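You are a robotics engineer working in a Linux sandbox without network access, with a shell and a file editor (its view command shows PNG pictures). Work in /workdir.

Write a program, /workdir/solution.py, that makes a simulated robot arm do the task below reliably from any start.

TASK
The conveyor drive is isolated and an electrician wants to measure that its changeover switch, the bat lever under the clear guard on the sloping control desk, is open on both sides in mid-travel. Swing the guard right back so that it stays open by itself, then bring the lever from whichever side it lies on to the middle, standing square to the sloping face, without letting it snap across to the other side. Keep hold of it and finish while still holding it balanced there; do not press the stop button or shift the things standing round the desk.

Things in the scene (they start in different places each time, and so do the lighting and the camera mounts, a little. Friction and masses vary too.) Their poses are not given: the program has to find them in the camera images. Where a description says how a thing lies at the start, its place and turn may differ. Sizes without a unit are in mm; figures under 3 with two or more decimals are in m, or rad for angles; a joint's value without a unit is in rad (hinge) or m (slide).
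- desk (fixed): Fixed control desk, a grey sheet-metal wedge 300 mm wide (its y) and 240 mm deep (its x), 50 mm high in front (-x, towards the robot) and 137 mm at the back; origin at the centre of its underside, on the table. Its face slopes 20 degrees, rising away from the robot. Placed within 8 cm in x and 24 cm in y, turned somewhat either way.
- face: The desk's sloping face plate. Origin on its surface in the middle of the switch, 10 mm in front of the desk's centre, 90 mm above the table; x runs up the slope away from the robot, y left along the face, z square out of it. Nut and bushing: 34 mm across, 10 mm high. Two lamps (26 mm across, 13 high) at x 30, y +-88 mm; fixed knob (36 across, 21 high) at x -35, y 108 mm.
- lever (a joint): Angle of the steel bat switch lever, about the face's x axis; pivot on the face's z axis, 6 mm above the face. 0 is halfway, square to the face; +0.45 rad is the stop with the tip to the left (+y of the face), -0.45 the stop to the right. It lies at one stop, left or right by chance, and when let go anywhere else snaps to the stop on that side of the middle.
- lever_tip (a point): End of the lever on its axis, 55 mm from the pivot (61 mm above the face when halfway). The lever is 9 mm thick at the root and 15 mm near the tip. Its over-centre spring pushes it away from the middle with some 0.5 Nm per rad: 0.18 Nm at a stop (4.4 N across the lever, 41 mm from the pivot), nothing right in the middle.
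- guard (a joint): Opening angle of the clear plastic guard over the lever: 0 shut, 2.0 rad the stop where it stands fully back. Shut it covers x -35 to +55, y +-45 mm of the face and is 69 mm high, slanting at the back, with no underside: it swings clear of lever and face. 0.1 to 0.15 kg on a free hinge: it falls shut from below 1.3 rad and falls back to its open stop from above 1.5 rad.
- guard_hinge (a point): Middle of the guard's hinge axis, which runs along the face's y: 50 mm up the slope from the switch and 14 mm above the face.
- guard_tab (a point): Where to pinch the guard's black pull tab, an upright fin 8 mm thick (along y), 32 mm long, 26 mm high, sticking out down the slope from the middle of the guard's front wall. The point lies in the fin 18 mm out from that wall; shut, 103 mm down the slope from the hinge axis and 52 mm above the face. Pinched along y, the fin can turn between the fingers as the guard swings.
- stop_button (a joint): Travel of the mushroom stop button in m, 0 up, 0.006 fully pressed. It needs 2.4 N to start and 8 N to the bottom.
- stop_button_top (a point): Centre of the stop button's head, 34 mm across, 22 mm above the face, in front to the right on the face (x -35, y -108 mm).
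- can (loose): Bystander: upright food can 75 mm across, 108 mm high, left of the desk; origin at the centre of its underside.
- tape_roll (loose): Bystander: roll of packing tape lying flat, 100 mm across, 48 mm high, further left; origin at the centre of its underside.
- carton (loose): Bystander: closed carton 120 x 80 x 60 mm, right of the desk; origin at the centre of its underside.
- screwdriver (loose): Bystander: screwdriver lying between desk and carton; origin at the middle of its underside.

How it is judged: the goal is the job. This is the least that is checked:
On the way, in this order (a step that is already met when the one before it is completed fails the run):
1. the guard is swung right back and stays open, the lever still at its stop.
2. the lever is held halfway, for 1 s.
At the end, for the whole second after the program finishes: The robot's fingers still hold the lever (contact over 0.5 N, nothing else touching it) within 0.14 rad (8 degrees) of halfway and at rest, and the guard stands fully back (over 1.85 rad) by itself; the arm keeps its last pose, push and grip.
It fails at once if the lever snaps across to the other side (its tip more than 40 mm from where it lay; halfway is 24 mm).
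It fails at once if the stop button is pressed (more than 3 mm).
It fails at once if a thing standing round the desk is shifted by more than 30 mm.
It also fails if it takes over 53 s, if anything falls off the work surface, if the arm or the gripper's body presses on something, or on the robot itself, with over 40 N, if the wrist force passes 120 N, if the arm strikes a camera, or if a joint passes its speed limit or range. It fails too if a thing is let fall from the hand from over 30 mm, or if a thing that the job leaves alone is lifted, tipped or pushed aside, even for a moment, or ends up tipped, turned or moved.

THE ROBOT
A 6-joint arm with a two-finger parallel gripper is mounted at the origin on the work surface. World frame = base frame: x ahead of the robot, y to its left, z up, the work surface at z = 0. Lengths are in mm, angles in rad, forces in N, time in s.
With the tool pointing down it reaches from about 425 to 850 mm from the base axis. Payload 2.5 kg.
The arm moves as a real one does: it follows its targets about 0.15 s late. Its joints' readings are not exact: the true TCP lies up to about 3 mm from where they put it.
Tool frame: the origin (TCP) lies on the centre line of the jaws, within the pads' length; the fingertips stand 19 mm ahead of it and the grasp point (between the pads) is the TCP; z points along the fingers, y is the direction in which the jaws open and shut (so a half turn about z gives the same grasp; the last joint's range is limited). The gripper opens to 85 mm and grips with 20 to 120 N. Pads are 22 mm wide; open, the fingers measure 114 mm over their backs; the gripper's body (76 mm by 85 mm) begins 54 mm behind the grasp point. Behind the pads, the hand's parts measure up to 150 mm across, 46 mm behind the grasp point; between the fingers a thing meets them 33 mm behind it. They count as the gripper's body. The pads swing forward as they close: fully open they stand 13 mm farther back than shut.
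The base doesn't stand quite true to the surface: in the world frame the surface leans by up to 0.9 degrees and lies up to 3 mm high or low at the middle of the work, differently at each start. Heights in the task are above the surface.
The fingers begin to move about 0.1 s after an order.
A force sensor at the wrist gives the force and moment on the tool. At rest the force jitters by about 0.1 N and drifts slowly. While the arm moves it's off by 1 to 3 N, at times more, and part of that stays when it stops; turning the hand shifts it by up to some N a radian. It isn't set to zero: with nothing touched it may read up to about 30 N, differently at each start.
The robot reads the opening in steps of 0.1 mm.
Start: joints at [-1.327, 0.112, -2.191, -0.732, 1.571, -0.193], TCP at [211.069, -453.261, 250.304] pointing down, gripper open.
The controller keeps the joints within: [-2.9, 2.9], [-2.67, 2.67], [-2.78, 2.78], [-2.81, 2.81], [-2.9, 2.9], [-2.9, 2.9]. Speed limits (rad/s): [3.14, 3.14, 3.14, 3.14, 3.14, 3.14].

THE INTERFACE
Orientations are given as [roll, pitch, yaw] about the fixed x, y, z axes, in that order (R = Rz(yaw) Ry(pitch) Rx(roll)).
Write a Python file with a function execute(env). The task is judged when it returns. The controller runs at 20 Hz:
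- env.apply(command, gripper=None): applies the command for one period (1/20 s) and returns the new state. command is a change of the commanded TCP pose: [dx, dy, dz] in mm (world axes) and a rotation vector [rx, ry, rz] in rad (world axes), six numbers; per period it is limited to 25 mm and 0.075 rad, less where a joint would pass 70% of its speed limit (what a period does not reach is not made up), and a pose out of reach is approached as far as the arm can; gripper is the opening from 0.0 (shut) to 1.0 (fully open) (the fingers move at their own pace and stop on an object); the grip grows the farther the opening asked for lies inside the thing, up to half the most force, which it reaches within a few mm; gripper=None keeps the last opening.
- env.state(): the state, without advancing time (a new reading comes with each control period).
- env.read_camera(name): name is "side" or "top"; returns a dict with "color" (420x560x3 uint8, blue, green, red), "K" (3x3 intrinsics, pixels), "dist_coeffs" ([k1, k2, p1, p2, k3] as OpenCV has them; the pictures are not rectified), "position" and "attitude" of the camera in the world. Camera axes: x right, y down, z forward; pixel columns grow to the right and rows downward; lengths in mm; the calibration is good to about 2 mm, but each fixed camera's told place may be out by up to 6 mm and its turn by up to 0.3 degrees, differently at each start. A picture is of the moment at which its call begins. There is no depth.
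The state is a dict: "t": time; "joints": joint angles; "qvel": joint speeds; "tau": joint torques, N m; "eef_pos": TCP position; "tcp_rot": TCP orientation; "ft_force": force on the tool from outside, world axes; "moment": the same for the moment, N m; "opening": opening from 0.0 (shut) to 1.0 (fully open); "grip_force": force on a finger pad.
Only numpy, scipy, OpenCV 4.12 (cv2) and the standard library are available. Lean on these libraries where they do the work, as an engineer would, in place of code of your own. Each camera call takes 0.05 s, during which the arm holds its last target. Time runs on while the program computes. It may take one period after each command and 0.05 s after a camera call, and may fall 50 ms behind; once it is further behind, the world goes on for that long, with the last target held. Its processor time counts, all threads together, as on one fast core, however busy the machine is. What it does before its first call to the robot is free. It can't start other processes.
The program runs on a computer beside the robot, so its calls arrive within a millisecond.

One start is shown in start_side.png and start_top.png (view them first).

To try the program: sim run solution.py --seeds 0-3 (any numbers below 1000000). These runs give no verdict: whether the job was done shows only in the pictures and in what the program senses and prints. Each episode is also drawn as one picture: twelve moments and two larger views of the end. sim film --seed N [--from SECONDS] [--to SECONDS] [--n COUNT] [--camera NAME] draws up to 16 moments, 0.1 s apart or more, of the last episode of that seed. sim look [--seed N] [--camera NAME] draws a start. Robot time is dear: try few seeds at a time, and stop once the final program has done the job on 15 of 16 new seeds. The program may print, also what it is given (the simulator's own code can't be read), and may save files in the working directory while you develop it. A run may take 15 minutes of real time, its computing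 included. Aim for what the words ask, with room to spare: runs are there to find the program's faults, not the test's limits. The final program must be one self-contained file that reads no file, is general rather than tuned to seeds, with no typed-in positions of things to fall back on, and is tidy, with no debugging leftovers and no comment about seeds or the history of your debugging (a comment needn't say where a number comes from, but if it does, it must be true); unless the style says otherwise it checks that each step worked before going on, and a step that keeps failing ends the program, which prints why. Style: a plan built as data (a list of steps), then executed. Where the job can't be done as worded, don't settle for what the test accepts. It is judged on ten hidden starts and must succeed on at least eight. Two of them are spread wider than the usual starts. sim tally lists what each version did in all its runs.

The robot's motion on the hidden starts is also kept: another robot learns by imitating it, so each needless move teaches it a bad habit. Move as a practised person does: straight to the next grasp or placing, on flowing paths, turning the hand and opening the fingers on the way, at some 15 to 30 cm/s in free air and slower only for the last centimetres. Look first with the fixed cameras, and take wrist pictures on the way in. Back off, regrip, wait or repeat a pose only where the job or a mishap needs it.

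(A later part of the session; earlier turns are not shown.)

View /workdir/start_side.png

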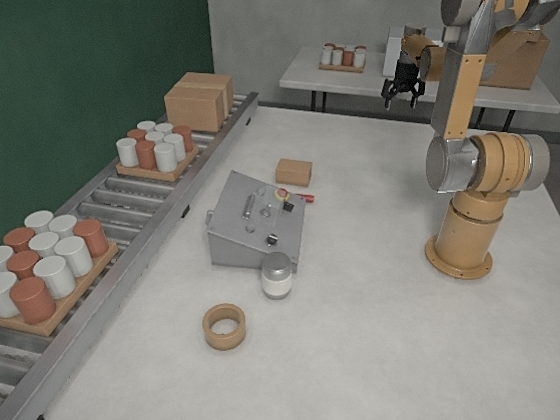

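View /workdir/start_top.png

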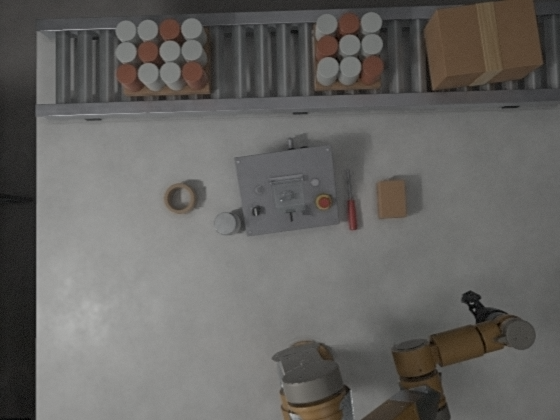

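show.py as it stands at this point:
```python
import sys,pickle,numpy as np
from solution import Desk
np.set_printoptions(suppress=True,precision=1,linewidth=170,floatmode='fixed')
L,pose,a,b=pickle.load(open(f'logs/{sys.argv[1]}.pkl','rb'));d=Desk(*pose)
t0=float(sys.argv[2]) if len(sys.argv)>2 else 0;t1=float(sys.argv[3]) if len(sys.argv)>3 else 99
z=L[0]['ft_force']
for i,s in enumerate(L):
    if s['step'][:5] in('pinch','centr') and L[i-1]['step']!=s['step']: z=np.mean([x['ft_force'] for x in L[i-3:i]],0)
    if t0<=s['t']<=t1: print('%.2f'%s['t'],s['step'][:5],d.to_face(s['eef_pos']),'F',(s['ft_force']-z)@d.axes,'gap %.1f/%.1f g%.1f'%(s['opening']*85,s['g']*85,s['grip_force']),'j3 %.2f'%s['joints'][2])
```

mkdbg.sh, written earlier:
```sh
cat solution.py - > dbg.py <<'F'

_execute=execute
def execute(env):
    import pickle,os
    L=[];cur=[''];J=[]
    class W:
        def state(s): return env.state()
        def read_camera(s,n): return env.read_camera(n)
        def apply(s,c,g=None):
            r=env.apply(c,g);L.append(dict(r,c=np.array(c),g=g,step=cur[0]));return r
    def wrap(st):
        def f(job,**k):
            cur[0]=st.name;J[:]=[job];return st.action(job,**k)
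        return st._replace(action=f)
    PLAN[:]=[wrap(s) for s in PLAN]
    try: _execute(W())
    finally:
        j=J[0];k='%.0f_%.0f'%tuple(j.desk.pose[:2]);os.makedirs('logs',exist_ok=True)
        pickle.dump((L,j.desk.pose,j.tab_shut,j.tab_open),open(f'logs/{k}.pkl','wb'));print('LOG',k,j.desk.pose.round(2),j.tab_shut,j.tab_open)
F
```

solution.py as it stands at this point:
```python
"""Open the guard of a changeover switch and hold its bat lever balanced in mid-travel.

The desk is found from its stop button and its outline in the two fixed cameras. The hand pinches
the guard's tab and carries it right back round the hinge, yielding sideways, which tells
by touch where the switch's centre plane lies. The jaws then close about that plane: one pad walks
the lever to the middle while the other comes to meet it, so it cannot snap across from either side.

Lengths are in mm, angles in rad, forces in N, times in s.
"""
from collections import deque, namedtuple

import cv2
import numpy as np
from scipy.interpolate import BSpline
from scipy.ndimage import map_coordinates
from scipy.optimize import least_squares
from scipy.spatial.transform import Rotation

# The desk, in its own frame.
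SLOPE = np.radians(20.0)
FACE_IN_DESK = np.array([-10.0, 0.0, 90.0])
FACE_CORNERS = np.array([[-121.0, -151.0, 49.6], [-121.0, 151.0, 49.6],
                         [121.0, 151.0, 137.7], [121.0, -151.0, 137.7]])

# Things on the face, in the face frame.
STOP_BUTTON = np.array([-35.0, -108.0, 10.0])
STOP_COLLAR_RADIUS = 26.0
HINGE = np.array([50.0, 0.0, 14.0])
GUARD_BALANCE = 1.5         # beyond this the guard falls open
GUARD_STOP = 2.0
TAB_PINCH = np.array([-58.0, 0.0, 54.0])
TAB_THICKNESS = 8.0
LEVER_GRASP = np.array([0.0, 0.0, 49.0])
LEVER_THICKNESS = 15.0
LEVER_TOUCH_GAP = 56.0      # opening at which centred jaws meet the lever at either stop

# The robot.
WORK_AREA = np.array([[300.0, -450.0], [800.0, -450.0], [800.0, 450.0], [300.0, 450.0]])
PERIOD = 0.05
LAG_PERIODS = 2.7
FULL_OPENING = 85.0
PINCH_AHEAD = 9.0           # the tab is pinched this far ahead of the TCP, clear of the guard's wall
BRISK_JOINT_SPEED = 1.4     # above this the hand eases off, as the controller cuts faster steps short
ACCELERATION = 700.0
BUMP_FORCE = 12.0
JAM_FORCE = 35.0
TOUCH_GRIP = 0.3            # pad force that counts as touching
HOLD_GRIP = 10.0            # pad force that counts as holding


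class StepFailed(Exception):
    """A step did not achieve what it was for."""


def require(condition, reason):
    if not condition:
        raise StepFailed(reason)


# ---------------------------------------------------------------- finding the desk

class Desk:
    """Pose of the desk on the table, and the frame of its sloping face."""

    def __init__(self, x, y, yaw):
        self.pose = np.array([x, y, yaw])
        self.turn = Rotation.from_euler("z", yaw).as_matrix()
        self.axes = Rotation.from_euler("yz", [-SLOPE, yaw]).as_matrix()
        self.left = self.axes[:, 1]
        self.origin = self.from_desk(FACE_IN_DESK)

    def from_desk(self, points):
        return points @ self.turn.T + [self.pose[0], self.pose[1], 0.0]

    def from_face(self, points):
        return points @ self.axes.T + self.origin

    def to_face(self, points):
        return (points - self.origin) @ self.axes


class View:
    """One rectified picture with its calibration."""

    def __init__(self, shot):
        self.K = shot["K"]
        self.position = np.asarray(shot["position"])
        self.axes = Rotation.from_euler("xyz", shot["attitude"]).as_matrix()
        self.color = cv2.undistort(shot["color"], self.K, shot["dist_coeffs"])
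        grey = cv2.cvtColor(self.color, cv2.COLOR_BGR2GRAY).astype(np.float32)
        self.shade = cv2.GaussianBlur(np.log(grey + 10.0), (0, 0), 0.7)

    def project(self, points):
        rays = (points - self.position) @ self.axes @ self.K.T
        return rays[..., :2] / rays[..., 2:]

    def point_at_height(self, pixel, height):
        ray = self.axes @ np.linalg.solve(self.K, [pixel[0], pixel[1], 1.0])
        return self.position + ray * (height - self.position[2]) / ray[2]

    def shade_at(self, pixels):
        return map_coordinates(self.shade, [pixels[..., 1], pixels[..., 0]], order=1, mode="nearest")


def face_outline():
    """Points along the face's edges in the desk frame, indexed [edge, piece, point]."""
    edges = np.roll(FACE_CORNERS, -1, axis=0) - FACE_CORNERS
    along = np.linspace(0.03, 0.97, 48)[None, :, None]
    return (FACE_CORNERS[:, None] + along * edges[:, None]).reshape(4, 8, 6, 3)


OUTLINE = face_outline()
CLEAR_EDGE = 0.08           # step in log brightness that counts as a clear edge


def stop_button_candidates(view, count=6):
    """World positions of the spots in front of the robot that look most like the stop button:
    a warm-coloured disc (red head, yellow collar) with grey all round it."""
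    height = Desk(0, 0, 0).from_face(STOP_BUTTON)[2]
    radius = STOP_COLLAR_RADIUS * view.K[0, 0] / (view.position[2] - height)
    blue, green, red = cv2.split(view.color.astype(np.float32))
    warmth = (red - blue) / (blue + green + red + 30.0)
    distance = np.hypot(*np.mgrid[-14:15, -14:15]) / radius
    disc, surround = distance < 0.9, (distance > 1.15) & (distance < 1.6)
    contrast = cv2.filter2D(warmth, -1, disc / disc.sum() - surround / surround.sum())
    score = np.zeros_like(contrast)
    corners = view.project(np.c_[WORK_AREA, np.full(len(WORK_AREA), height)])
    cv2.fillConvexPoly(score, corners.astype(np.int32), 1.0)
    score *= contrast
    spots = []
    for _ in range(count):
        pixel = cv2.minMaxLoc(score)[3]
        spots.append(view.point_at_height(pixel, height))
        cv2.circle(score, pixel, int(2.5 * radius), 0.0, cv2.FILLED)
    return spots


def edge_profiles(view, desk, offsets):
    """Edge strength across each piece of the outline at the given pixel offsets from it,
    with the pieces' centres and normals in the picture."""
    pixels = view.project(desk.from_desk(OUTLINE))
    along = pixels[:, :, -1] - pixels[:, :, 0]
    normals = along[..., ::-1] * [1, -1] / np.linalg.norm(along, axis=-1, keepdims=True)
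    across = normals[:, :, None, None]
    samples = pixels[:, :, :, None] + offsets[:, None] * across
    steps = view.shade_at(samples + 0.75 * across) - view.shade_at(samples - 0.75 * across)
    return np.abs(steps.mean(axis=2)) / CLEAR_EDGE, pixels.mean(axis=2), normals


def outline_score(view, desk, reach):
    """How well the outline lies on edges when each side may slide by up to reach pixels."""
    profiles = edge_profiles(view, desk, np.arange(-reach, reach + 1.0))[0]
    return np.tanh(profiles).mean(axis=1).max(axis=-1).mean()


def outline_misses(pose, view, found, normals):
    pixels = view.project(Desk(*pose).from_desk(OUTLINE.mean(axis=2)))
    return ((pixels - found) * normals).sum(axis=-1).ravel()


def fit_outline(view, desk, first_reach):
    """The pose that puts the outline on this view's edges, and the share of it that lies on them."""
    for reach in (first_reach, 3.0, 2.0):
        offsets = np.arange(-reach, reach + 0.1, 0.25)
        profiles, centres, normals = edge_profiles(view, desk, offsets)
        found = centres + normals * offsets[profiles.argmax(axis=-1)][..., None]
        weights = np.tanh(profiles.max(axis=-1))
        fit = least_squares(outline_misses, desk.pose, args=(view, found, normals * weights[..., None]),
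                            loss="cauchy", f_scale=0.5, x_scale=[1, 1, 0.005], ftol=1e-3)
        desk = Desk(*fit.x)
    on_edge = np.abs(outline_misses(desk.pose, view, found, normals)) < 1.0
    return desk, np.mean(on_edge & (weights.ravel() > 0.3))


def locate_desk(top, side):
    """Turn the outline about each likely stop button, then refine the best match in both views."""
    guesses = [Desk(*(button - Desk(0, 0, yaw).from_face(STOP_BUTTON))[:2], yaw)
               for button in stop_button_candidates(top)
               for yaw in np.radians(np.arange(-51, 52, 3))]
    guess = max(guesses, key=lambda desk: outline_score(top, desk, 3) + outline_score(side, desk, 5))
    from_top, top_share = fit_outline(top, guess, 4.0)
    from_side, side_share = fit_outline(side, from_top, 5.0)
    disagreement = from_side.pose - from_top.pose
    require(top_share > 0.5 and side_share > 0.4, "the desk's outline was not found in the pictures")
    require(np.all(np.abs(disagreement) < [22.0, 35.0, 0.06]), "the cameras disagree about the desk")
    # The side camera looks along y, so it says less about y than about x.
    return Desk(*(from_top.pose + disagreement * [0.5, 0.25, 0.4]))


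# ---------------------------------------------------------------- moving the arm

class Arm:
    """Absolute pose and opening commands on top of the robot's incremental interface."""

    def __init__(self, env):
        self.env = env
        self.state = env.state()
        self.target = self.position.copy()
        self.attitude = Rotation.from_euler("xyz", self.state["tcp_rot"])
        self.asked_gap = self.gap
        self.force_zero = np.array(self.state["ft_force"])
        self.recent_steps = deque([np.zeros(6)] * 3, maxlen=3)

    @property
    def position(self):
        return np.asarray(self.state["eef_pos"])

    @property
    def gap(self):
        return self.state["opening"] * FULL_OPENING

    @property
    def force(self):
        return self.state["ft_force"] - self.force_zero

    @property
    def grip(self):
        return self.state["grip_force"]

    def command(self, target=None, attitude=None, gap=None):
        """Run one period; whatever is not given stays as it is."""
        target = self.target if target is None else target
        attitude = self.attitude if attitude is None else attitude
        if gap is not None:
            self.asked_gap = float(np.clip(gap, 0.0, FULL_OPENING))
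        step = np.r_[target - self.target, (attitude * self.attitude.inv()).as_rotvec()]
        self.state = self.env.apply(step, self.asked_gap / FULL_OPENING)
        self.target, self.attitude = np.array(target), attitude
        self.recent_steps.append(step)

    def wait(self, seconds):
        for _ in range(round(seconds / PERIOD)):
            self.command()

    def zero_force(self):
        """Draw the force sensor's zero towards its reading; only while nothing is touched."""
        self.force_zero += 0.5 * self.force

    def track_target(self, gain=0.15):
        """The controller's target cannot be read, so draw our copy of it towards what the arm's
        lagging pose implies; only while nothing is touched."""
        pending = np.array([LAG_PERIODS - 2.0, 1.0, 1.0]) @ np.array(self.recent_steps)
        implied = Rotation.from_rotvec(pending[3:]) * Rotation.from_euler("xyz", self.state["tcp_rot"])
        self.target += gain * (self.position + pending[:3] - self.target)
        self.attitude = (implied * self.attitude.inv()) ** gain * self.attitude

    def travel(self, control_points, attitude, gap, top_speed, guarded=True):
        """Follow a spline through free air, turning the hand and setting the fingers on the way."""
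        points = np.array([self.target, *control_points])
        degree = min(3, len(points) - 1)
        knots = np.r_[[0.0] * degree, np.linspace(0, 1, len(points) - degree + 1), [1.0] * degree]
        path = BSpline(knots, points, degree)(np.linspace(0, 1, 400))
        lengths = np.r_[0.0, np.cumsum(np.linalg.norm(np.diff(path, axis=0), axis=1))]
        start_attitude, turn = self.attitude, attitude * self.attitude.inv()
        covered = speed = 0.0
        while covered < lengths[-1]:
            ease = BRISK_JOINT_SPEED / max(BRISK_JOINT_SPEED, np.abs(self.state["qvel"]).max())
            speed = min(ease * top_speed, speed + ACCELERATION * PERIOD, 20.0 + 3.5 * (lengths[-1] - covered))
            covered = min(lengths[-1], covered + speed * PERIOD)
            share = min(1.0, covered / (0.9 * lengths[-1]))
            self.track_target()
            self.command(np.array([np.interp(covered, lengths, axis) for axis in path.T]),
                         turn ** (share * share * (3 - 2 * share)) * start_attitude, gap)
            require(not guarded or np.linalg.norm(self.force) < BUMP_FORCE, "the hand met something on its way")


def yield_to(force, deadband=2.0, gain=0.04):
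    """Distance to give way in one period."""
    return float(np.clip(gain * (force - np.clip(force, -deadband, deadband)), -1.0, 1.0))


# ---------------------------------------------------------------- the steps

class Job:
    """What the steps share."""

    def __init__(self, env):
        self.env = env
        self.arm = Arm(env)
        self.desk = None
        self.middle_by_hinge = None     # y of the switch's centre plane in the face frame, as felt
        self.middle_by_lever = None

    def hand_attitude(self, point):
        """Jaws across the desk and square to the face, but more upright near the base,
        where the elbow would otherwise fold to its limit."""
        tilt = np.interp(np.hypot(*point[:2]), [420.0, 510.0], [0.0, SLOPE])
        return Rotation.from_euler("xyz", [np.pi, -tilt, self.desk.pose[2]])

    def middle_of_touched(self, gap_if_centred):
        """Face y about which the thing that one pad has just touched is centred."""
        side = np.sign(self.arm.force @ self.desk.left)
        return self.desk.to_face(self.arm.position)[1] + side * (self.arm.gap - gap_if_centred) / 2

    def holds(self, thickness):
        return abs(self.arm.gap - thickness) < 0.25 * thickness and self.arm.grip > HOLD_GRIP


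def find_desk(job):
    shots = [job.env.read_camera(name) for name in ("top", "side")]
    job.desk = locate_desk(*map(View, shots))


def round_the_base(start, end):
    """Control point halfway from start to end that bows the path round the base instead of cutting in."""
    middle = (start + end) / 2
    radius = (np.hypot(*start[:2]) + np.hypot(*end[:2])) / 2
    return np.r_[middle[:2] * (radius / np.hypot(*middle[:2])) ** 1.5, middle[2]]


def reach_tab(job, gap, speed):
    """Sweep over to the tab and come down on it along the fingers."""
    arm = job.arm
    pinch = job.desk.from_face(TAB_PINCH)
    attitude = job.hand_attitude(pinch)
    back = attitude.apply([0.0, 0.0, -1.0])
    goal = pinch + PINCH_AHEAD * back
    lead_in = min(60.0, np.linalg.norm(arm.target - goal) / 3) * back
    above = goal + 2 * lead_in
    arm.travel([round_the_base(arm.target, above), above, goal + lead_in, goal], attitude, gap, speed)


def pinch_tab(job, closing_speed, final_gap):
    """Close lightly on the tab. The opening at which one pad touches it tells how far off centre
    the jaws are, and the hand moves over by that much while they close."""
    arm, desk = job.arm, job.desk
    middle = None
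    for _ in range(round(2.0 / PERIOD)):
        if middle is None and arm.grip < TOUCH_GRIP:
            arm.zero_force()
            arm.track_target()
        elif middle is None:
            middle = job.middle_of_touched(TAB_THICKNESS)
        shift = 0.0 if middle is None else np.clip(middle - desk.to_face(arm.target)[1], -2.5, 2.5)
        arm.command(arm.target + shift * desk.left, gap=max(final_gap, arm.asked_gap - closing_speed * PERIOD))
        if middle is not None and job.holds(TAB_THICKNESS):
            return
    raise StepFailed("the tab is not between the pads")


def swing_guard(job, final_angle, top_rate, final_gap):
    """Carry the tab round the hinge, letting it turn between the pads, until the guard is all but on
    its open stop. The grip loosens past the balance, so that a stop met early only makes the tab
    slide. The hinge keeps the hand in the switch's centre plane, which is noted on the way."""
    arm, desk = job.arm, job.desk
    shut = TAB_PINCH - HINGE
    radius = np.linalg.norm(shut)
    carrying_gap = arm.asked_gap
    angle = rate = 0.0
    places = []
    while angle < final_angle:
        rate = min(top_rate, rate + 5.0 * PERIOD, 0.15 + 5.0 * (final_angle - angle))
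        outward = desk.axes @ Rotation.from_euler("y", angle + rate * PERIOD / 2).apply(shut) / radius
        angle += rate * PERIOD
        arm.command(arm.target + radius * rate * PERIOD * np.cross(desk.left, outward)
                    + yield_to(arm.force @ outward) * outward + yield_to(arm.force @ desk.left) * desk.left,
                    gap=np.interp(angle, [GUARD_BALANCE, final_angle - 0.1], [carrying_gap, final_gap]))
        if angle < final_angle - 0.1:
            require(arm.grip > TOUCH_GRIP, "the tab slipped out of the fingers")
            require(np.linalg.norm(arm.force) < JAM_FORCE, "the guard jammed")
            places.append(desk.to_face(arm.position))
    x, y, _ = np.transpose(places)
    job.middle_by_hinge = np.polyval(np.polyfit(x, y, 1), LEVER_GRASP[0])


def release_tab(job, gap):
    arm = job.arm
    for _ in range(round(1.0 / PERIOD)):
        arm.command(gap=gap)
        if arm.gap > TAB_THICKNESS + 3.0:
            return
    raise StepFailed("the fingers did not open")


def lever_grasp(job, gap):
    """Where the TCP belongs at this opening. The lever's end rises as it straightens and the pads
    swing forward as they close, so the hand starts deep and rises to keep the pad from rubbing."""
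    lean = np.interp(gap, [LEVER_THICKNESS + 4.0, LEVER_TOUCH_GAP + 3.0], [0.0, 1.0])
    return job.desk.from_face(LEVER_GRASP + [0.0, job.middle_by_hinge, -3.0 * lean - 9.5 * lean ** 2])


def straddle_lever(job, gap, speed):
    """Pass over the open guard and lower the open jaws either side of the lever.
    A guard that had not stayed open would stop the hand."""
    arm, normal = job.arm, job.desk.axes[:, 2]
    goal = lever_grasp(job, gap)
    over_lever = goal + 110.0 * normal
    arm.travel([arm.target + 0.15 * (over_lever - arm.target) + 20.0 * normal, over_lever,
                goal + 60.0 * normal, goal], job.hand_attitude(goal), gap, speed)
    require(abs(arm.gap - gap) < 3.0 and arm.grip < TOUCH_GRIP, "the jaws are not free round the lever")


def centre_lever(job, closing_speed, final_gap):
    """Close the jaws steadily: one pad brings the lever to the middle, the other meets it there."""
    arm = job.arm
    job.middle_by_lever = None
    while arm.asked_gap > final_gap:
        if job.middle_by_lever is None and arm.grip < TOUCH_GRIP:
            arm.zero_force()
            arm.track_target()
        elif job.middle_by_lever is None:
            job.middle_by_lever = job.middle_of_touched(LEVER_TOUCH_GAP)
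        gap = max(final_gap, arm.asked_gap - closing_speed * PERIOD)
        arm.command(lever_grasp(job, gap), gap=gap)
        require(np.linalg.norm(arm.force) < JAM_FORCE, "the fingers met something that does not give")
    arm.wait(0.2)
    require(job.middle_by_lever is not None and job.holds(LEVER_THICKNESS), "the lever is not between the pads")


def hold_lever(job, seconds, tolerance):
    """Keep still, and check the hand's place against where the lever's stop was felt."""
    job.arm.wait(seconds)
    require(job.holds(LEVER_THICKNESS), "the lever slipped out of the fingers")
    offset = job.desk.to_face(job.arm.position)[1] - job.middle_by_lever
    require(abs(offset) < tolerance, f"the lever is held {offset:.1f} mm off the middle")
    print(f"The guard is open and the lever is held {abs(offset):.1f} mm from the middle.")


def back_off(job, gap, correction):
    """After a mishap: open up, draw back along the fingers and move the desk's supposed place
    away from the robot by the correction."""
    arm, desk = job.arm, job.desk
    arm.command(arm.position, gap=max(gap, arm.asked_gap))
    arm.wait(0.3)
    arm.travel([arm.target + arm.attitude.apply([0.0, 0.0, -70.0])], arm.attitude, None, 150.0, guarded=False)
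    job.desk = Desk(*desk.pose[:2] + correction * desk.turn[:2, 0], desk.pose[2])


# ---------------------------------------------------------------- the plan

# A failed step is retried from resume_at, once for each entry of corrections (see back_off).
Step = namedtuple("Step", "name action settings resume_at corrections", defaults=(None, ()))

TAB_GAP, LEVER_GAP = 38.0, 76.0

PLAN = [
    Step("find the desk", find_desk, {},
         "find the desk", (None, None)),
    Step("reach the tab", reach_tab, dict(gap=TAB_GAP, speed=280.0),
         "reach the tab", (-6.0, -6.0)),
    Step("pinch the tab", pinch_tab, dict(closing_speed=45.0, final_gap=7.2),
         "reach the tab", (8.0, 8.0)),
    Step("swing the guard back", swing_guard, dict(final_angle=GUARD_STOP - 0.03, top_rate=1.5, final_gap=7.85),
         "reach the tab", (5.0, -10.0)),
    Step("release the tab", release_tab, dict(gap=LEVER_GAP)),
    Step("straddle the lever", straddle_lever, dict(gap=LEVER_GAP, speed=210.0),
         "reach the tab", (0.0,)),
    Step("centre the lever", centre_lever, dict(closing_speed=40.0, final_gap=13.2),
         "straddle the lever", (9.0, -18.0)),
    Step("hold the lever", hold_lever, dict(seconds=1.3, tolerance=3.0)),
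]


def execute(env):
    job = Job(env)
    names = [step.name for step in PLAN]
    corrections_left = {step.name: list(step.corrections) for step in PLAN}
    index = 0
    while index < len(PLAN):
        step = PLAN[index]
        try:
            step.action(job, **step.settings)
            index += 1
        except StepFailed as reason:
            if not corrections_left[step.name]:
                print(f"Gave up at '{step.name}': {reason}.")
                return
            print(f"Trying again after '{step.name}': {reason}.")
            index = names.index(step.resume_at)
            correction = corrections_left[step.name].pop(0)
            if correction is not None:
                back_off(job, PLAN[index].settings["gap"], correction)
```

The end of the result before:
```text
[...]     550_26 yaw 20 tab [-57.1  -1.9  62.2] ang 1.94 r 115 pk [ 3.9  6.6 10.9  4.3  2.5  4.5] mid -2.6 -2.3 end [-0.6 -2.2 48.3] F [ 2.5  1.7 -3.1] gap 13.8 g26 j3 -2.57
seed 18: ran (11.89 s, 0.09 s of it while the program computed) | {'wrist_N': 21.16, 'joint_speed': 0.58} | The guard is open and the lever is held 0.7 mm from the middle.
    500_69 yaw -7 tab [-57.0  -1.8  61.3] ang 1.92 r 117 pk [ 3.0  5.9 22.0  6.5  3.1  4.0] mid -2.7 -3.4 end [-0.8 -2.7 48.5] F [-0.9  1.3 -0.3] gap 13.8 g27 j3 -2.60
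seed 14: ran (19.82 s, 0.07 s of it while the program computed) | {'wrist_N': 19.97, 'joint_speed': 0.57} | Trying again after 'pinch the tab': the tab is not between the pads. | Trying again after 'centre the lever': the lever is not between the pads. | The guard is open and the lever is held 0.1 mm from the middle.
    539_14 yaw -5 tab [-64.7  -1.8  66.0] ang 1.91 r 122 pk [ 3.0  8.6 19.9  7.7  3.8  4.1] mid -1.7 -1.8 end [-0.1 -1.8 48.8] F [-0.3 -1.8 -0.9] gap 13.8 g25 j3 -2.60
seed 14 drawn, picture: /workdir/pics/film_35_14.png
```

```bash
cd /workdir; python3 show.py 500_69 3.5 5.9;  python3 show.py 498_-32 3.6 5.0
```

```text
3.54 pinch [-56.4   0.0  61.7] F [-0.1  0.3  0.1] gap 29.0/24.5 g0.0 j3 -2.60
3.59 pinch [-56.5  -0.1  61.6] F [-0.1  0.2  0.1] gap 26.8/22.2 g0.0 j3 -2.60
3.64 pinch [-56.6  -0.2  61.6] F [-0.3  0.2  0.1] gap 24.6/20.0 g0.0 j3 -2.60
3.69 pinch [-56.7  -0.2  61.5] F [-0.4  0.3 -0.0] gap 22.3/17.8 g0.0 j3 -2.60
3.74 pinch [-56.8  -0.3  61.4] F [-0.2  0.2  0.0] gap 20.1/15.5 g0.0 j3 -2.60
3.79 pinch [-56.9  -0.3  61.4] F [-0.3  0.1 -0.1] gap 17.9/13.2 g0.0 j3 -2.60
3.84 pinch [-56.9  -0.3  61.4] F [-0.1  0.2  0.2] gap 15.6/11.0 g0.0 j3 -2.60
3.89 pinch [-57.0  -0.3  61.3] F [-0.3  0.2  0.2] gap 13.4/8.8 g0.0 j3 -2.60
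3.94 pinch [-57.0  -0.4  61.3] F [-0.3 -0.7  0.1] gap 11.0/7.2 g0.2 j3 -2.60
3.99 pinch [-57.0  -1.4  61.2] F [-0.9 -3.1  1.4] gap 8.9/7.2 g1.4 j3 -2.60
4.04 pinch [-57.0  -1.8  61.3] F [-1.5 -4.8  2.8] gap 7.6/7.2 g20.7 j3 -2.60
4.09 swing [-57.0  -1.8  61.3] F [-1.0 -3.1  2.8] gap 7.6/7.2 g20.7 j3 -2.60
4.14 swing [-57.0  -1.9  61.3] F [-0.8 -1.3  3.0] gap 7.6/7.2 g20.5 j3 -2.60
4.19 swing [-56.9  -1.9  61.7] F [ 1.9  0.3 -3.4] gap 7.6/7.2 g19.8 j3 -2.60
4.24 swing [-56.2  -1.9  63.4] F [ 6.6  1.2 -7.4] gap 7.6/7.2 g19.5 j3 -2.60
4.29 swing [-55.1  -1.9  66.4] F [ 5.9  1.2 -7.6] gap 7.6/7.2 g19.4 j3 -2.59
4.34 swing [-53.3  -2.0  70.4] F [ 5.4  1.0 -6.4] gap 7.6/7.2 g19.3 j3 -2.59
4.39 swing [-50.9  -2.0  75.4] F [ 2.9  1.1 -6.5] gap 7.6/7.2 g19.3 j3 -2.58
4.44 swing [-47.6  -2.0  81.3] F [ 0.5  0.4 -5.7] gap 7.6/7.2 g19.3 j3 -2.57
4.49 swing [-43.5  -2.0  87.5] F [-1.5  0.7 -2.6] gap 7.6/7.2 g19.4 j3 -2.56
4.54 swing [-38.8  -2.1  93.6] F [-4.2 -0.5 -0.5] gap 7.6/7.2 g19.6 j3 -2.54
4.59 swing [-33.7  -2.1  99.6] F [-6.5 -1.1  2.3] gap 7.6/7.2 g20.0 j3 -2.53
4.64 swing [-28.0  -2.2 105.1] F [-8.9 -2.2  4.7] gap 7.6/7.2 g20.5 j3 -2.51
4.69 swing [-21.9  -2.3 110.2] F [-12.1  -3.5   8.6] gap 7.6/7.2 g21.1 j3 -2.49
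4.74 swing [-15.2  -2.4 115.0] F [-15.0  -4.4  12.3] gap 7.6/7.2 g22.0 j3 -2.46
4.79 swing [ -7.8  -2.5 119.6] F [-15.0  -5.5  15.2] gap 7.6/7.2 g22.8 j3 -2.44
4.84 swing [  0.5  -2.6 123.8] F [-11.8  -4.3  14.8] gap 7.6/7.2 g23.1 j3 -2.41
4.89 swing [  9.2  -2.7 127.7] F [-7.9 -3.9 10.2] gap 7.6/7.2 g22.9 j3 -2.38
4.94 swing [ 17.8  -2.9 130.9] F [-5.9 -3.9  6.2] gap 7.6/7.2 g22.4 j3 -2.35
4.99 swing [ 26.1  -3.0 133.4] F [-3.5 -2.4 -1.8] gap 7.6/7.2 g21.4 j3 -2.32
5.04 swing [ 34.5  -3.2 135.3] F [-5.3 -3.9 -1.0] gap 7.6/7.2 g21.4 j3 -2.30
5.09 swing [ 43.4  -3.3 136.5] F [-4.8 -3.4  2.6] gap 7.6/7.2 g21.7 j3 -2.27
5.14 swing [ 52.5  -3.5 137.0] F [-4.6 -4.3  4.7] gap 7.6/7.2 g21.9 j3 -2.24
5.19 swing [ 61.6  -3.7 136.8] F [-3.8 -4.6  5.9] gap 7.6/7.3 g22.2 j3 -2.21
5.24 swing [ 70.6  -3.8 135.9] F [-2.6 -4.2  6.3] gap 7.6/7.4 g22.3 j3 -2.18
5.29 swing [ 79.4  -4.0 134.3] F [-2.3 -4.7  6.9] gap 7.6/7.5 g22.5 j3 -2.15
5.34 swing [ 88.0  -4.1 132.0] F [-0.6 -5.0  8.4] gap 7.6/7.7 g22.5 j3 -2.12
5.39 swing [ 96.3  -4.3 129.1] F [-1.4 -4.5  8.8] gap 7.6/7.8 g22.4 j3 -2.09
5.44 swing [104.2  -4.4 125.6] F [-0.5 -4.8  6.9] gap 7.8/7.8 g18.1 j3 -2.07
5.49 swing [110.9  -4.6 122.0] F [ 1.1 -3.9  6.6] gap 7.9/7.8 g14.7 j3 -2.04
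5.54 swing [116.3  -4.7 118.7] F [ 1.9 -3.9  6.2] gap 7.9/7.8 g12.2 j3 -2.03
5.59 swing [120.4  -4.8 115.9] F [ 2.7 -3.8  6.2] gap 7.9/7.8 g12.0 j3 -2.01
5.64 swing [123.4  -4.8 113.6] F [ 2.2 -3.8  5.7] gap 7.9/7.8 g12.0 j3 -2.00
5.69 swing [125.7  -4.9 111.8] F [ 2.7 -3.9  5.7] gap 7.9/7.8 g12.0 j3 -1.99
5.74 swing [127.4  -4.9 110.5] F [ 2.1 -3.9  5.1] gap 7.9/7.8 g12.0 j3 -1.99
5.79 relea [128.6  -5.0 109.4] F [ 1.6 -3.8  4.9] gap 7.9/76.0 g12.0 j3 -1.98
5.84 relea [129.5  -5.0 108.7] F [ 1.7 -3.1  5.0] gap 7.9/76.0 g11.9 j3 -1.98
5.89 relea [128.7  -4.1 107.4] F [-1.2  0.7 -0.4] gap 13.8/76.0 g0.0 j3 -1.98
3.62 swing [-56.5   2.0  60.9] F [ 1.9  5.6 -1.3] gap 7.5/7.2 g16.2 j3 -2.60
3.67 swing [-56.5   2.1  61.0] F [ 2.2  4.5 -1.6] gap 7.5/7.2 g16.2 j3 -2.60
3.73 swing [-56.4   2.1  61.4] F [ 3.4  4.0 -3.0] gap 7.5/7.2 g16.1 j3 -2.60
3.77 swing [-55.8   2.1  62.9] F [ 4.9  3.9 -5.3] gap 7.5/7.2 g16.0 j3 -2.60
3.83 swing [-54.7   2.1  65.6] F [ 4.7  3.5 -6.0] gap 7.5/7.2 g15.9 j3 -2.60
3.88 swing [-53.0   2.1  69.6] F [ 3.5  3.7 -5.4] gap 7.5/7.2 g15.9 j3 -2.59
3.92 swing [-50.6   2.2  74.6] F [ 2.1  3.2 -4.6] gap 7.5/7.2 g15.8 j3 -2.58
3.98 swing [-47.3   2.2  80.5] F [-0.2  3.0 -2.4] gap 7.5/7.2 g15.7 j3 -2.57
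4.03 swing [-43.3   2.2  86.7] F [-2.9  2.6 -0.7] gap 7.5/7.2 g15.8 j3 -2.56
4.08 swing [-38.6   2.3  93.0] F [-5.1  0.8  1.2] gap 7.5/7.2 g15.9 j3 -2.55
4.12 swing [-33.3   2.3  99.0] F [-9.0  0.3  3.2] gap 7.5/7.2 g16.0 j3 -2.53
4.17 swing [-27.4   2.3 104.6] F [-10.8   0.6   6.3] gap 7.5/7.2 g16.4 j3 -2.51
4.22 swing [-21.0   2.3 110.0] F [-11.6   1.0   9.4] gap 7.5/7.2 g16.7 j3 -2.48
4.28 swing [-13.9   2.4 115.0] F [-12.4   0.5   9.6] gap 7.5/7.2 g17.1 j3 -2.46
4.33 swing [ -6.1   2.4 119.7] F [-9.6 -0.9  9.4] gap 7.5/7.2 g17.3 j3 -2.43
4.38 swing [  2.1   2.4 124.0] F [-6.5 -0.2  9.1] gap 7.5/7.2 g17.4 j3 -2.41
4.42 swing [ 10.5   2.4 127.7] F [-5.7 -0.2  7.3] gap 7.5/7.2 g17.4 j3 -2.38
4.47 swing [ 18.8   2.4 130.7] F [-5.0  0.0  7.9] gap 7.5/7.2 g17.5 j3 -2.35
4.53 swing [ 27.3   2.4 133.3] F [-3.7 -0.5  2.6] gap 7.5/7.2 g16.9 j3 -2.32
4.58 swing [ 36.1   2.4 135.3] F [-4.5 -0.1  4.8] gap 7.5/7.2 g17.2 j3 -2.29
4.62 swing [ 45.1   2.4 136.5] F [-4.9 -0.8  7.8] gap 7.5/7.2 g17.5 j3 -2.26
4.67 swing [ 54.3   2.4 137.1] F [-3.3 -1.3  8.8] gap 7.5/7.2 g17.8 j3 -2.23
4.72 swing [ 63.3   2.4 136.9] F [-3.6 -1.0  9.7] gap 7.5/7.3 g18.1 j3 -2.20
4.78 swing [ 72.3   2.3 136.0] F [-2.3  0.0 11.0] gap 7.5/7.4 g18.3 j3 -2.17
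4.83 swing [ 81.1   2.3 134.5] F [-1.0 -0.9 10.7] gap 7.5/7.6 g18.5 j3 -2.14
4.88 swing [ 89.7   2.3 132.4] F [ 1.0 -0.8 10.8] gap 7.5/7.8 g18.7 j3 -2.11
4.92 swing [ 98.1   2.3 129.5] F [ 1.6 -0.7  9.4] gap 7.6/7.9 g13.9 j3 -2.09
4.97 swing [105.9   2.2 126.1] F [ 3.4 -2.2  8.4] gap 7.8/8.0 g8.3 j3 -2.06
```

```bash
cd /workdir; sed -i 's/TAB_GAP, LEVER_GAP = 38.0, 76.0/TAB_GAP, LEVER_GAP = 44.0, 76.0/' solution.py
python3 - <<'E'
s=open('solution.py').read()
s=s.replace('''# A failed step is retried from resume_at, once for each entry of corrections (see back_off).
''','''# A failed step is retried from resume_at, once for each entry of corrections
# (see back_off; None retries without moving).
''').replace('''        """Hold still''','''        """Hold still''')
s=s.replace('''    arm.command(arm.position, gap=max(gap, arm.asked_gap))
''','''    arm.command(arm.position, gap=max(gap, arm.asked_gap))
''')
open('solution.py','w').write(s)
E
sed -n '1,60p;185,275p' solution.py; python3 -m pyflakes solution.py 2>&1 | head; sim run solution.py --seeds 100-107
```

```text
"""Open the guard of a changeover switch and hold its bat lever balanced in mid-travel.

The desk is found from its stop button and its outline in the two fixed cameras. The hand pinches
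the guard's tab and carries it right back round the hinge, yielding sideways, which tells
by touch where the switch's centre plane lies. The jaws then close about that plane: one pad walks
the lever to the middle while the other comes to meet it, so it cannot snap across from either side.

Lengths are in mm, angles in rad, forces in N, times in s.
"""
from collections import deque, namedtuple

import cv2
import numpy as np
from scipy.interpolate import BSpline
from scipy.ndimage import map_coordinates
from scipy.optimize import least_squares
from scipy.spatial.transform import Rotation

# The desk, in its own frame.
SLOPE = np.radians(20.0)
FACE_IN_DESK = np.array([-10.0, 0.0, 90.0])
FACE_CORNERS = np.array([[-121.0, -151.0, 49.6], [-121.0, 151.0, 49.6],
                         [121.0, 151.0, 137.7], [121.0, -151.0, 137.7]])

# Things on the face, in the face frame.
STOP_BUTTON = np.array([-35.0, -108.0, 10.0])
STOP_COLLAR_RADIUS = 26.0
HINGE = np.array([50.0, 0.0, 14.0])
GUARD_BALANCE = 1.5         # beyond this the guard falls open
GUARD_STOP = 2.0
TAB_PINCH = np.array([-58.0, 0.0, 54.0])
TAB_THICKNESS = 8.0
LEVER_GRASP = np.array([0.0, 0.0, 49.0])
LEVER_THICKNESS = 15.0
LEVER_TOUCH_GAP = 56.0      # opening at which centred jaws meet the lever at either stop

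# The robot.
WORK_AREA = np.array([[300.0, -450.0], [800.0, -450.0], [800.0, 450.0], [300.0, 450.0]])
PERIOD = 0.05
LAG_PERIODS = 2.7
FULL_OPENING = 85.0
PINCH_AHEAD = 9.0           # the tab is pinched this far ahead of the TCP, clear of the guard's wall
BRISK_JOINT_SPEED = 1.4     # above this the hand eases off, as the controller cuts faster steps short
ACCELERATION = 700.0
BUMP_FORCE = 12.0
JAM_FORCE = 35.0
TOUCH_GRIP = 0.3            # pad force that counts as touching
HOLD_GRIP = 10.0            # pad force that counts as holding


class StepFailed(Exception):
    """A step did not achieve what it was for."""


def require(condition, reason):
    if not condition:
        raise StepFailed(reason)


# ---------------------------------------------------------------- finding the desk
    require(np.all(np.abs(disagreement) < [22.0, 35.0, 0.06]), "the cameras disagree about the desk")
    # The side camera looks along y, so it says less about y than about x.
    return Desk(*(from_top.pose + disagreement * [0.5, 0.25, 0.4]))


# ---------------------------------------------------------------- moving the arm

class Arm:
    """Absolute pose and opening commands on top of the robot's incremental interface."""

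    def __init__(self, env):
        self.env = env
        self.state = env.state()
        self.target = self.position.copy()
        self.attitude = Rotation.from_euler("xyz", self.state["tcp_rot"])
        self.asked_gap = self.gap
        self.force_zero = np.array(self.state["ft_force"])
        self.recent_steps = deque([np.zeros(6)] * 3, maxlen=3)

    @property
    def position(self):
        return np.asarray(self.state["eef_pos"])

    @property
    def gap(self):
        return self.state["opening"] * FULL_OPENING

    @property
    def force(self):
        return self.state["ft_force"] - self.force_zero

    @property
    def grip(self):
        return self.state["grip_force"]

    def command(self, target=None, attitude=None, gap=None):
        """Run one period; whatever is not given stays as it is."""
        target = self.target if target is None else target
        attitude = self.attitude if attitude is None else attitude
        if gap is not None:
            self.asked_gap = float(np.clip(gap, 0.0, FULL_OPENING))
        step = np.r_[target - self.target, (attitude * self.attitude.inv()).as_rotvec()]
        self.state = self.env.apply(step, self.asked_gap / FULL_OPENING)
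        self.target, self.attitude = np.array(target), attitude
        self.recent_steps.append(step)

    def wait(self, seconds):
        for _ in range(round(seconds / PERIOD)):
            self.command()

    def zero_force(self):
        """Draw the force sensor's zero towards its reading; only while nothing is touched."""
        self.force_zero += 0.5 * self.force

    def track_target(self, gain=0.15):
        """The controller's target cannot be read, so draw our copy of it towards what the arm's
        lagging pose implies; only while nothing is touched."""
        pending = np.array([LAG_PERIODS - 2.0, 1.0, 1.0]) @ np.array(self.recent_steps)
        implied = Rotation.from_rotvec(pending[3:]) * Rotation.from_euler("xyz", self.state["tcp_rot"])
        self.target += gain * (self.position + pending[:3] - self.target)
        self.attitude = (implied * self.attitude.inv()) ** gain * self.attitude

    def travel(self, control_points, attitude, gap, top_speed, guarded=True):
        """Follow a spline through free air, turning the hand and setting the fingers on the way."""
        points = np.array([self.target, *control_points])
        degree = min(3, len(points) - 1)
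        knots = np.r_[[0.0] * degree, np.linspace(0, 1, len(points) - degree + 1), [1.0] * degree]
        path = BSpline(knots, points, degree)(np.linspace(0, 1, 400))
        lengths = np.r_[0.0, np.cumsum(np.linalg.norm(np.diff(path, axis=0), axis=1))]
        start_attitude, turn = self.attitude, attitude * self.attitude.inv()
        covered = speed = 0.0
        while covered < lengths[-1]:
            ease = BRISK_JOINT_SPEED / max(BRISK_JOINT_SPEED, np.abs(self.state["qvel"]).max())
            speed = min(ease * top_speed, speed + ACCELERATION * PERIOD, 20.0 + 3.5 * (lengths[-1] - covered))
            covered = min(lengths[-1], covered + speed * PERIOD)
            share = min(1.0, covered / (0.9 * lengths[-1]))
            self.track_target()
            self.command(np.array([np.interp(covered, lengths, axis) for axis in path.T]),
                         turn ** (share * share * (3 - 2 * share)) * start_attitude, gap)
            require(not guarded or np.linalg.norm(self.force) < BUMP_FORCE, "the hand met something on its way")


def yield_to(force, deadband=2.0, gain=0.04):
    """Distance to give way in one period."""
    return float(np.clip(gain * (force - np.clip(force, -deadband, deadband)), -1.0, 1.0))


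# ---------------------------------------------------------------- the steps

class Job:
    """What the steps share."""
seed 100: ran (12.08 s, 0.08 s of it while the program computed)
  peaks (forces smoothed over 0.04 s; joint_speed as a share of its limit): {'wrist_N': 10.86, 'joint_speed': 0.58}
  printed:
    The guard is open and the lever is held 0.3 mm from the middle.
seed 101: ran (11.68 s, 0.08 s of it while the program computed)
  peaks (forces smoothed over 0.04 s; joint_speed as a share of its limit): {'wrist_N': 15.93, 'joint_speed': 0.52}
  printed:
    The guard is open and the lever is held 0.1 mm from the middle.
seed 102: ran (11.68 s, 0.08 s of it while the program computed)
  peaks (forces smoothed over 0.04 s; joint_speed as a share of its limit): {'wrist_N': 10.27, 'joint_speed': 0.56}
  printed:
    The guard is open and the lever is held 0.7 mm from the middle.
seed 103: ran (11.24 s, 0.09 s of it while the program computed)
  peaks (forces smoothed over 0.04 s; joint_speed as a share of its limit): {'wrist_N': 11.94, 'joint_speed': 0.56}
  printed:
    The guard is open and the lever is held 0.8 mm from the middle.
seed 104: ran (11.77 s, 0.07 s of it while the program computed)
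  peaks (forces smoothed over 0.04 s; joint_speed as a share of its limit): {'wrist_N': 10.92, 'joint_speed': 0.56}
  printed:
    The guard is open and the lever is held 0.5 mm from the middle.
seed 105: ran (12.03 s, 0.08 s of it while the program computed)
  peaks (forces smoothed over 0.04 s; joint_speed as a share of its limit): {'wrist_N': 7.71, 'joint_speed': 0.35}
  printed:
    The guard is open and the lever is held 0.5 mm from the middle.
seed 106: ran (11.52 s, 0.07 s of it while the program computed)
  peaks (forces smoothed over 0.04 s; joint_speed as a share of its limit): {'wrist_N': 9.27, 'joint_speed': 0.4}
  printed:
    The guard is open and the lever is held 0.4 mm from the middle.
seed 107: ran (11.58 s, 0.08 s of it while the program computed)
  peaks (forces smoothed over 0.04 s; joint_speed as a share of its limit): {'wrist_N': 13.0, 'joint_speed': 0.31}
  printed:
    The guard is open and the lever is held 0.8 mm from the middle.
seed 100 drawn, picture: /workdir/pics/film_43_100.png
seed 101 drawn, picture: /workdir/pics/film_43_101.png
seed 102 drawn, picture: /workdir/pics/film_43_102.png
seed 103 drawn, picture: /workdir/pics/film_43_103.png
seed 104 drawn, picture: /workdir/pics/film_43_104.png
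seed 105 drawn, picture: /workdir/pics/film_43_105.png
seed 106 drawn, picture: /workdir/pics/film_43_106.png
seed 107 drawn, picture: /workdir/pics/film_43_107.png
8 run
```

```bash
cd /workdir; sim run solution.py --seeds 108-115 | grep -v printed; python3 - <<'E'
import cv2,glob
ims=[]
for s in range(100,116):
    im=cv2.imread(sorted(glob.glob(f'pics/film_*_{s}.png'))[-1]);c=im[-450:][90:340,690:990]
    c=cv2.resize(c,None,fx=1.6,fy=1.6,interpolation=cv2.INTER_CUBIC);cv2.putText(c,str(s),(5,22),0,.7,(0,255,255),2);ims.append(c)
cv2.imwrite('o.png',cv2.vconcat([cv2.hconcat(ims[r*4:r*4+4]) for r in range(4)]))
E
sim tally
```

View /workdir/o.png

```text
seed 108: ran (12.13 s, 0.08 s of it while the program computed)
  peaks (forces smoothed over 0.04 s; joint_speed as a share of its limit): {'wrist_N': 14.19, 'joint_speed': 0.57}
    The guard is open and the lever is held 0.0 mm from the middle.
seed 109: ran (11.52 s, 0.07 s of it while the program computed)
  peaks (forces smoothed over 0.04 s; joint_speed as a share of its limit): {'wrist_N': 21.59, 'joint_speed': 0.57}
    The guard is open and the lever is held 0.2 mm from the middle.
seed 110: ran (11.93 s, 0.08 s of it while the program computed)
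  peaks (forces smoothed over 0.04 s; joint_speed as a share of its limit): {'wrist_N': 14.18, 'joint_speed': 0.37}
    The guard is open and the lever is held 0.6 mm from the middle.
seed 111: ran (11.73 s, 0.08 s of it while the program computed)
  peaks (forces smoothed over 0.04 s; joint_speed as a share of its limit): {'wrist_N': 13.32, 'joint_speed': 0.58}
    The guard is open and the lever is held 0.1 mm from the middle.
seed 112: ran (11.83 s, 0.08 s of it while the program computed)
  peaks (forces smoothed over 0.04 s; joint_speed as a share of its limit): {'wrist_N': 9.0, 'joint_speed': 0.55}
    The guard is open and the lever is held 0.6 mm from the middle.
seed 113: ran (11.38 s, 0.08 s of it while the program computed)
  peaks (forces smoothed over 0.04 s; joint_speed as a share of its limit): {'wrist_N': 7.24, 'joint_speed': 0.41}
    The guard is open and the lever is held 0.5 mm from the middle.
seed 114: ran (11.18 s, 0.08 s of it while the program computed)
  peaks (forces smoothed over 0.04 s; joint_speed as a share of its limit): {'wrist_N': 17.27, 'joint_speed': 0.56}
    The guard is open and the lever is held 0.5 mm from the middle.
seed 115: ran (12.13 s, 0.08 s of it while the program computed)
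  peaks (forces smoothed over 0.04 s; joint_speed as a share of its limit): {'wrist_N': 10.82, 'joint_speed': 0.58}
    The guard is open and the lever is held 0.7 mm from the middle.
seed 108 drawn, picture: /workdir/pics/film_51_108.png
seed 109 drawn, picture: /workdir/pics/film_51_109.png
seed 110 drawn, picture: /workdir/pics/film_51_110.png
seed 111 drawn, picture: /workdir/pics/film_51_111.png
seed 112 drawn, picture: /workdir/pics/film_51_112.png
seed 113 drawn, picture: /workdir/pics/film_51_113.png
seed 114 drawn, picture: /workdir/pics/film_51_114.png
seed 115 drawn, picture: /workdir/pics/film_51_115.png
8 run
version 1, grab.py: 2 runs, on seeds 0-1; peak wrist force 0 N, highest fall 0 mm, largest shift of a thing to be left alone 0 mm
version 2, grab.py: 20 runs, on seeds 0-19; peak wrist force 0 N, highest fall 0 mm, largest shift of a thing to be left alone 0 mm
version 3, probe.py: 1 runs, on seeds 15; peak wrist force 1 N, highest fall 0 mm, largest shift of a thing to be left alone 0 mm
version 4, dbg.py: 1 runs, on seeds 1; peak wrist force 25 N, highest fall 0 mm, largest shift of a thing to be left alone 0 mm
version 5, dbg.py: 1 runs, on seeds 3; peak wrist force 39 N, highest fall 0 mm, largest shift of a thing to be left alone 0 mm
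version 6, dbg.py: 3 runs, on seeds 2-4; peak wrist force 43 N, highest fall 0 mm, largest shift of a thing to be left alone 0 mm
version 7, dbg.py: 3 runs, on seeds 11-13; peak wrist force 15 N, highest fall 0 mm, largest shift of a thing to be left alone 0 mm
version 8, dbg.py: 3 runs, on seeds 16-18; peak wrist force 21 N, highest fall 0 mm, largest shift of a thing to be left alone 0 mm
version 9, inj.py: 1 runs, on seeds 14; peak wrist force 20 N, highest fall 0 mm, largest shift of a thing to be left alone 0 mm
version 10, solution.py as it stands: 16 runs, on seeds 100-115; peak wrist force 22 N, highest fall 0 mm, largest shift of a thing to be left alone 0 mm
```

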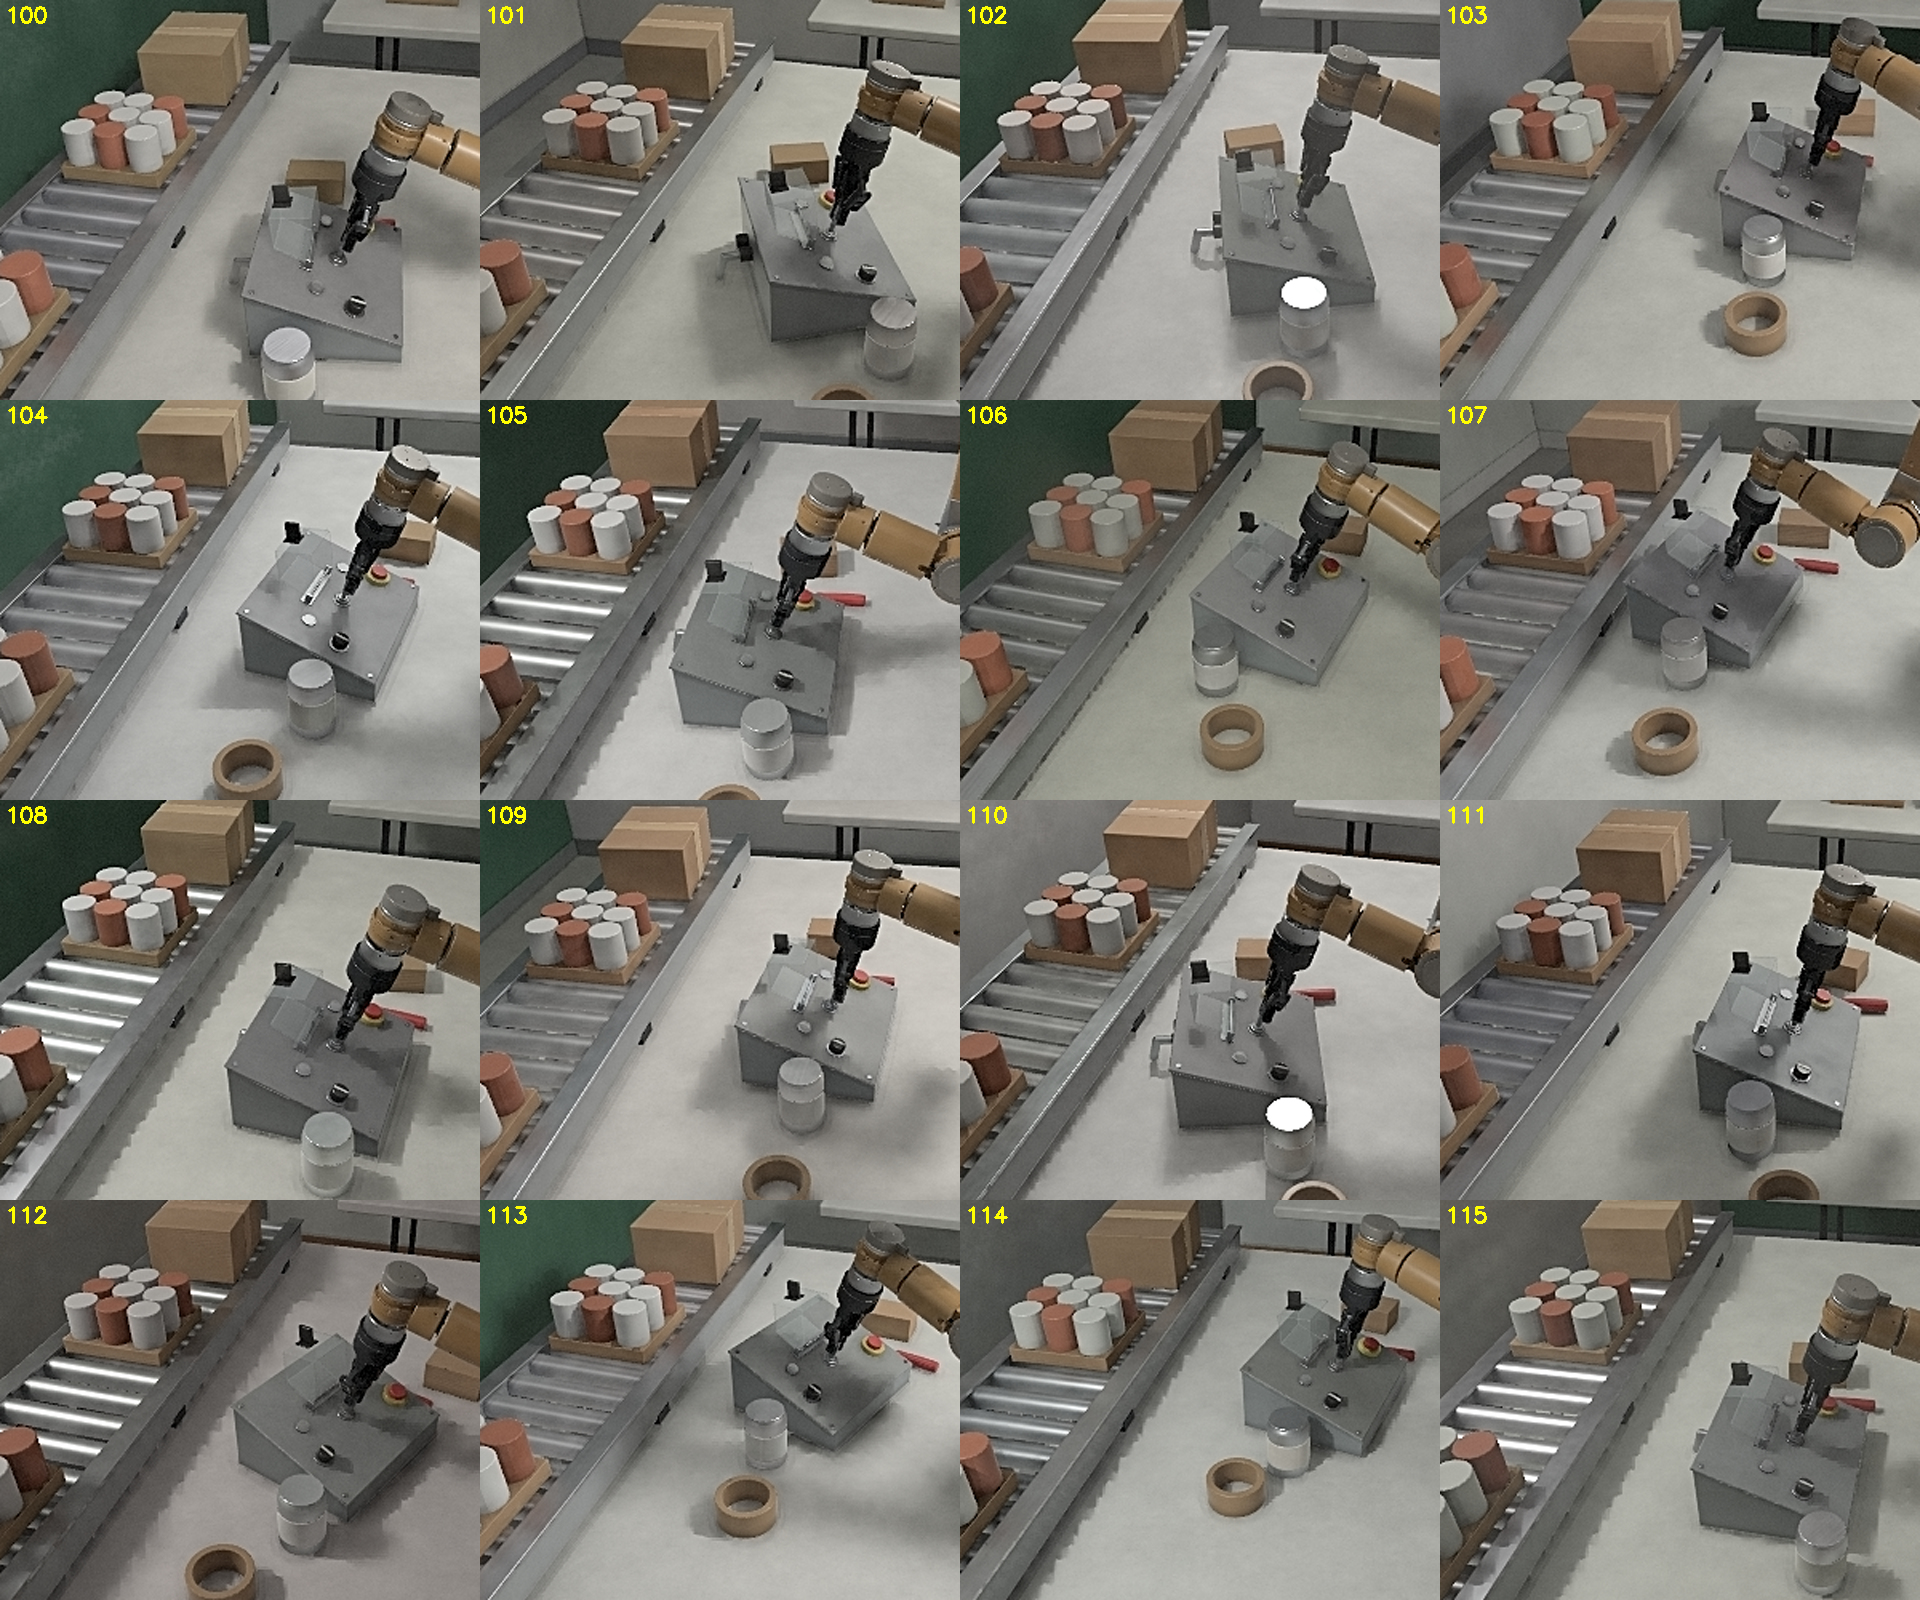

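```bash
cd /workdir; rm -rf data logs __pycache__ grab.py probe.py probe.pkl kin.py vis.py tv.py dbg.py inj.py mkdbg.sh show.py summ.py offl.py *.log o.png z.png top.png side.png; ls; sim tally | tail -1
```

```text
pics
solution.py
start_side.png
start_top.png
version 10, solution.py as it stands: 16 runs, on seeds 100-115; peak wrist force 22 N, highest fall 0 mm, largest shift of a thing to be left alone 0 mm
```

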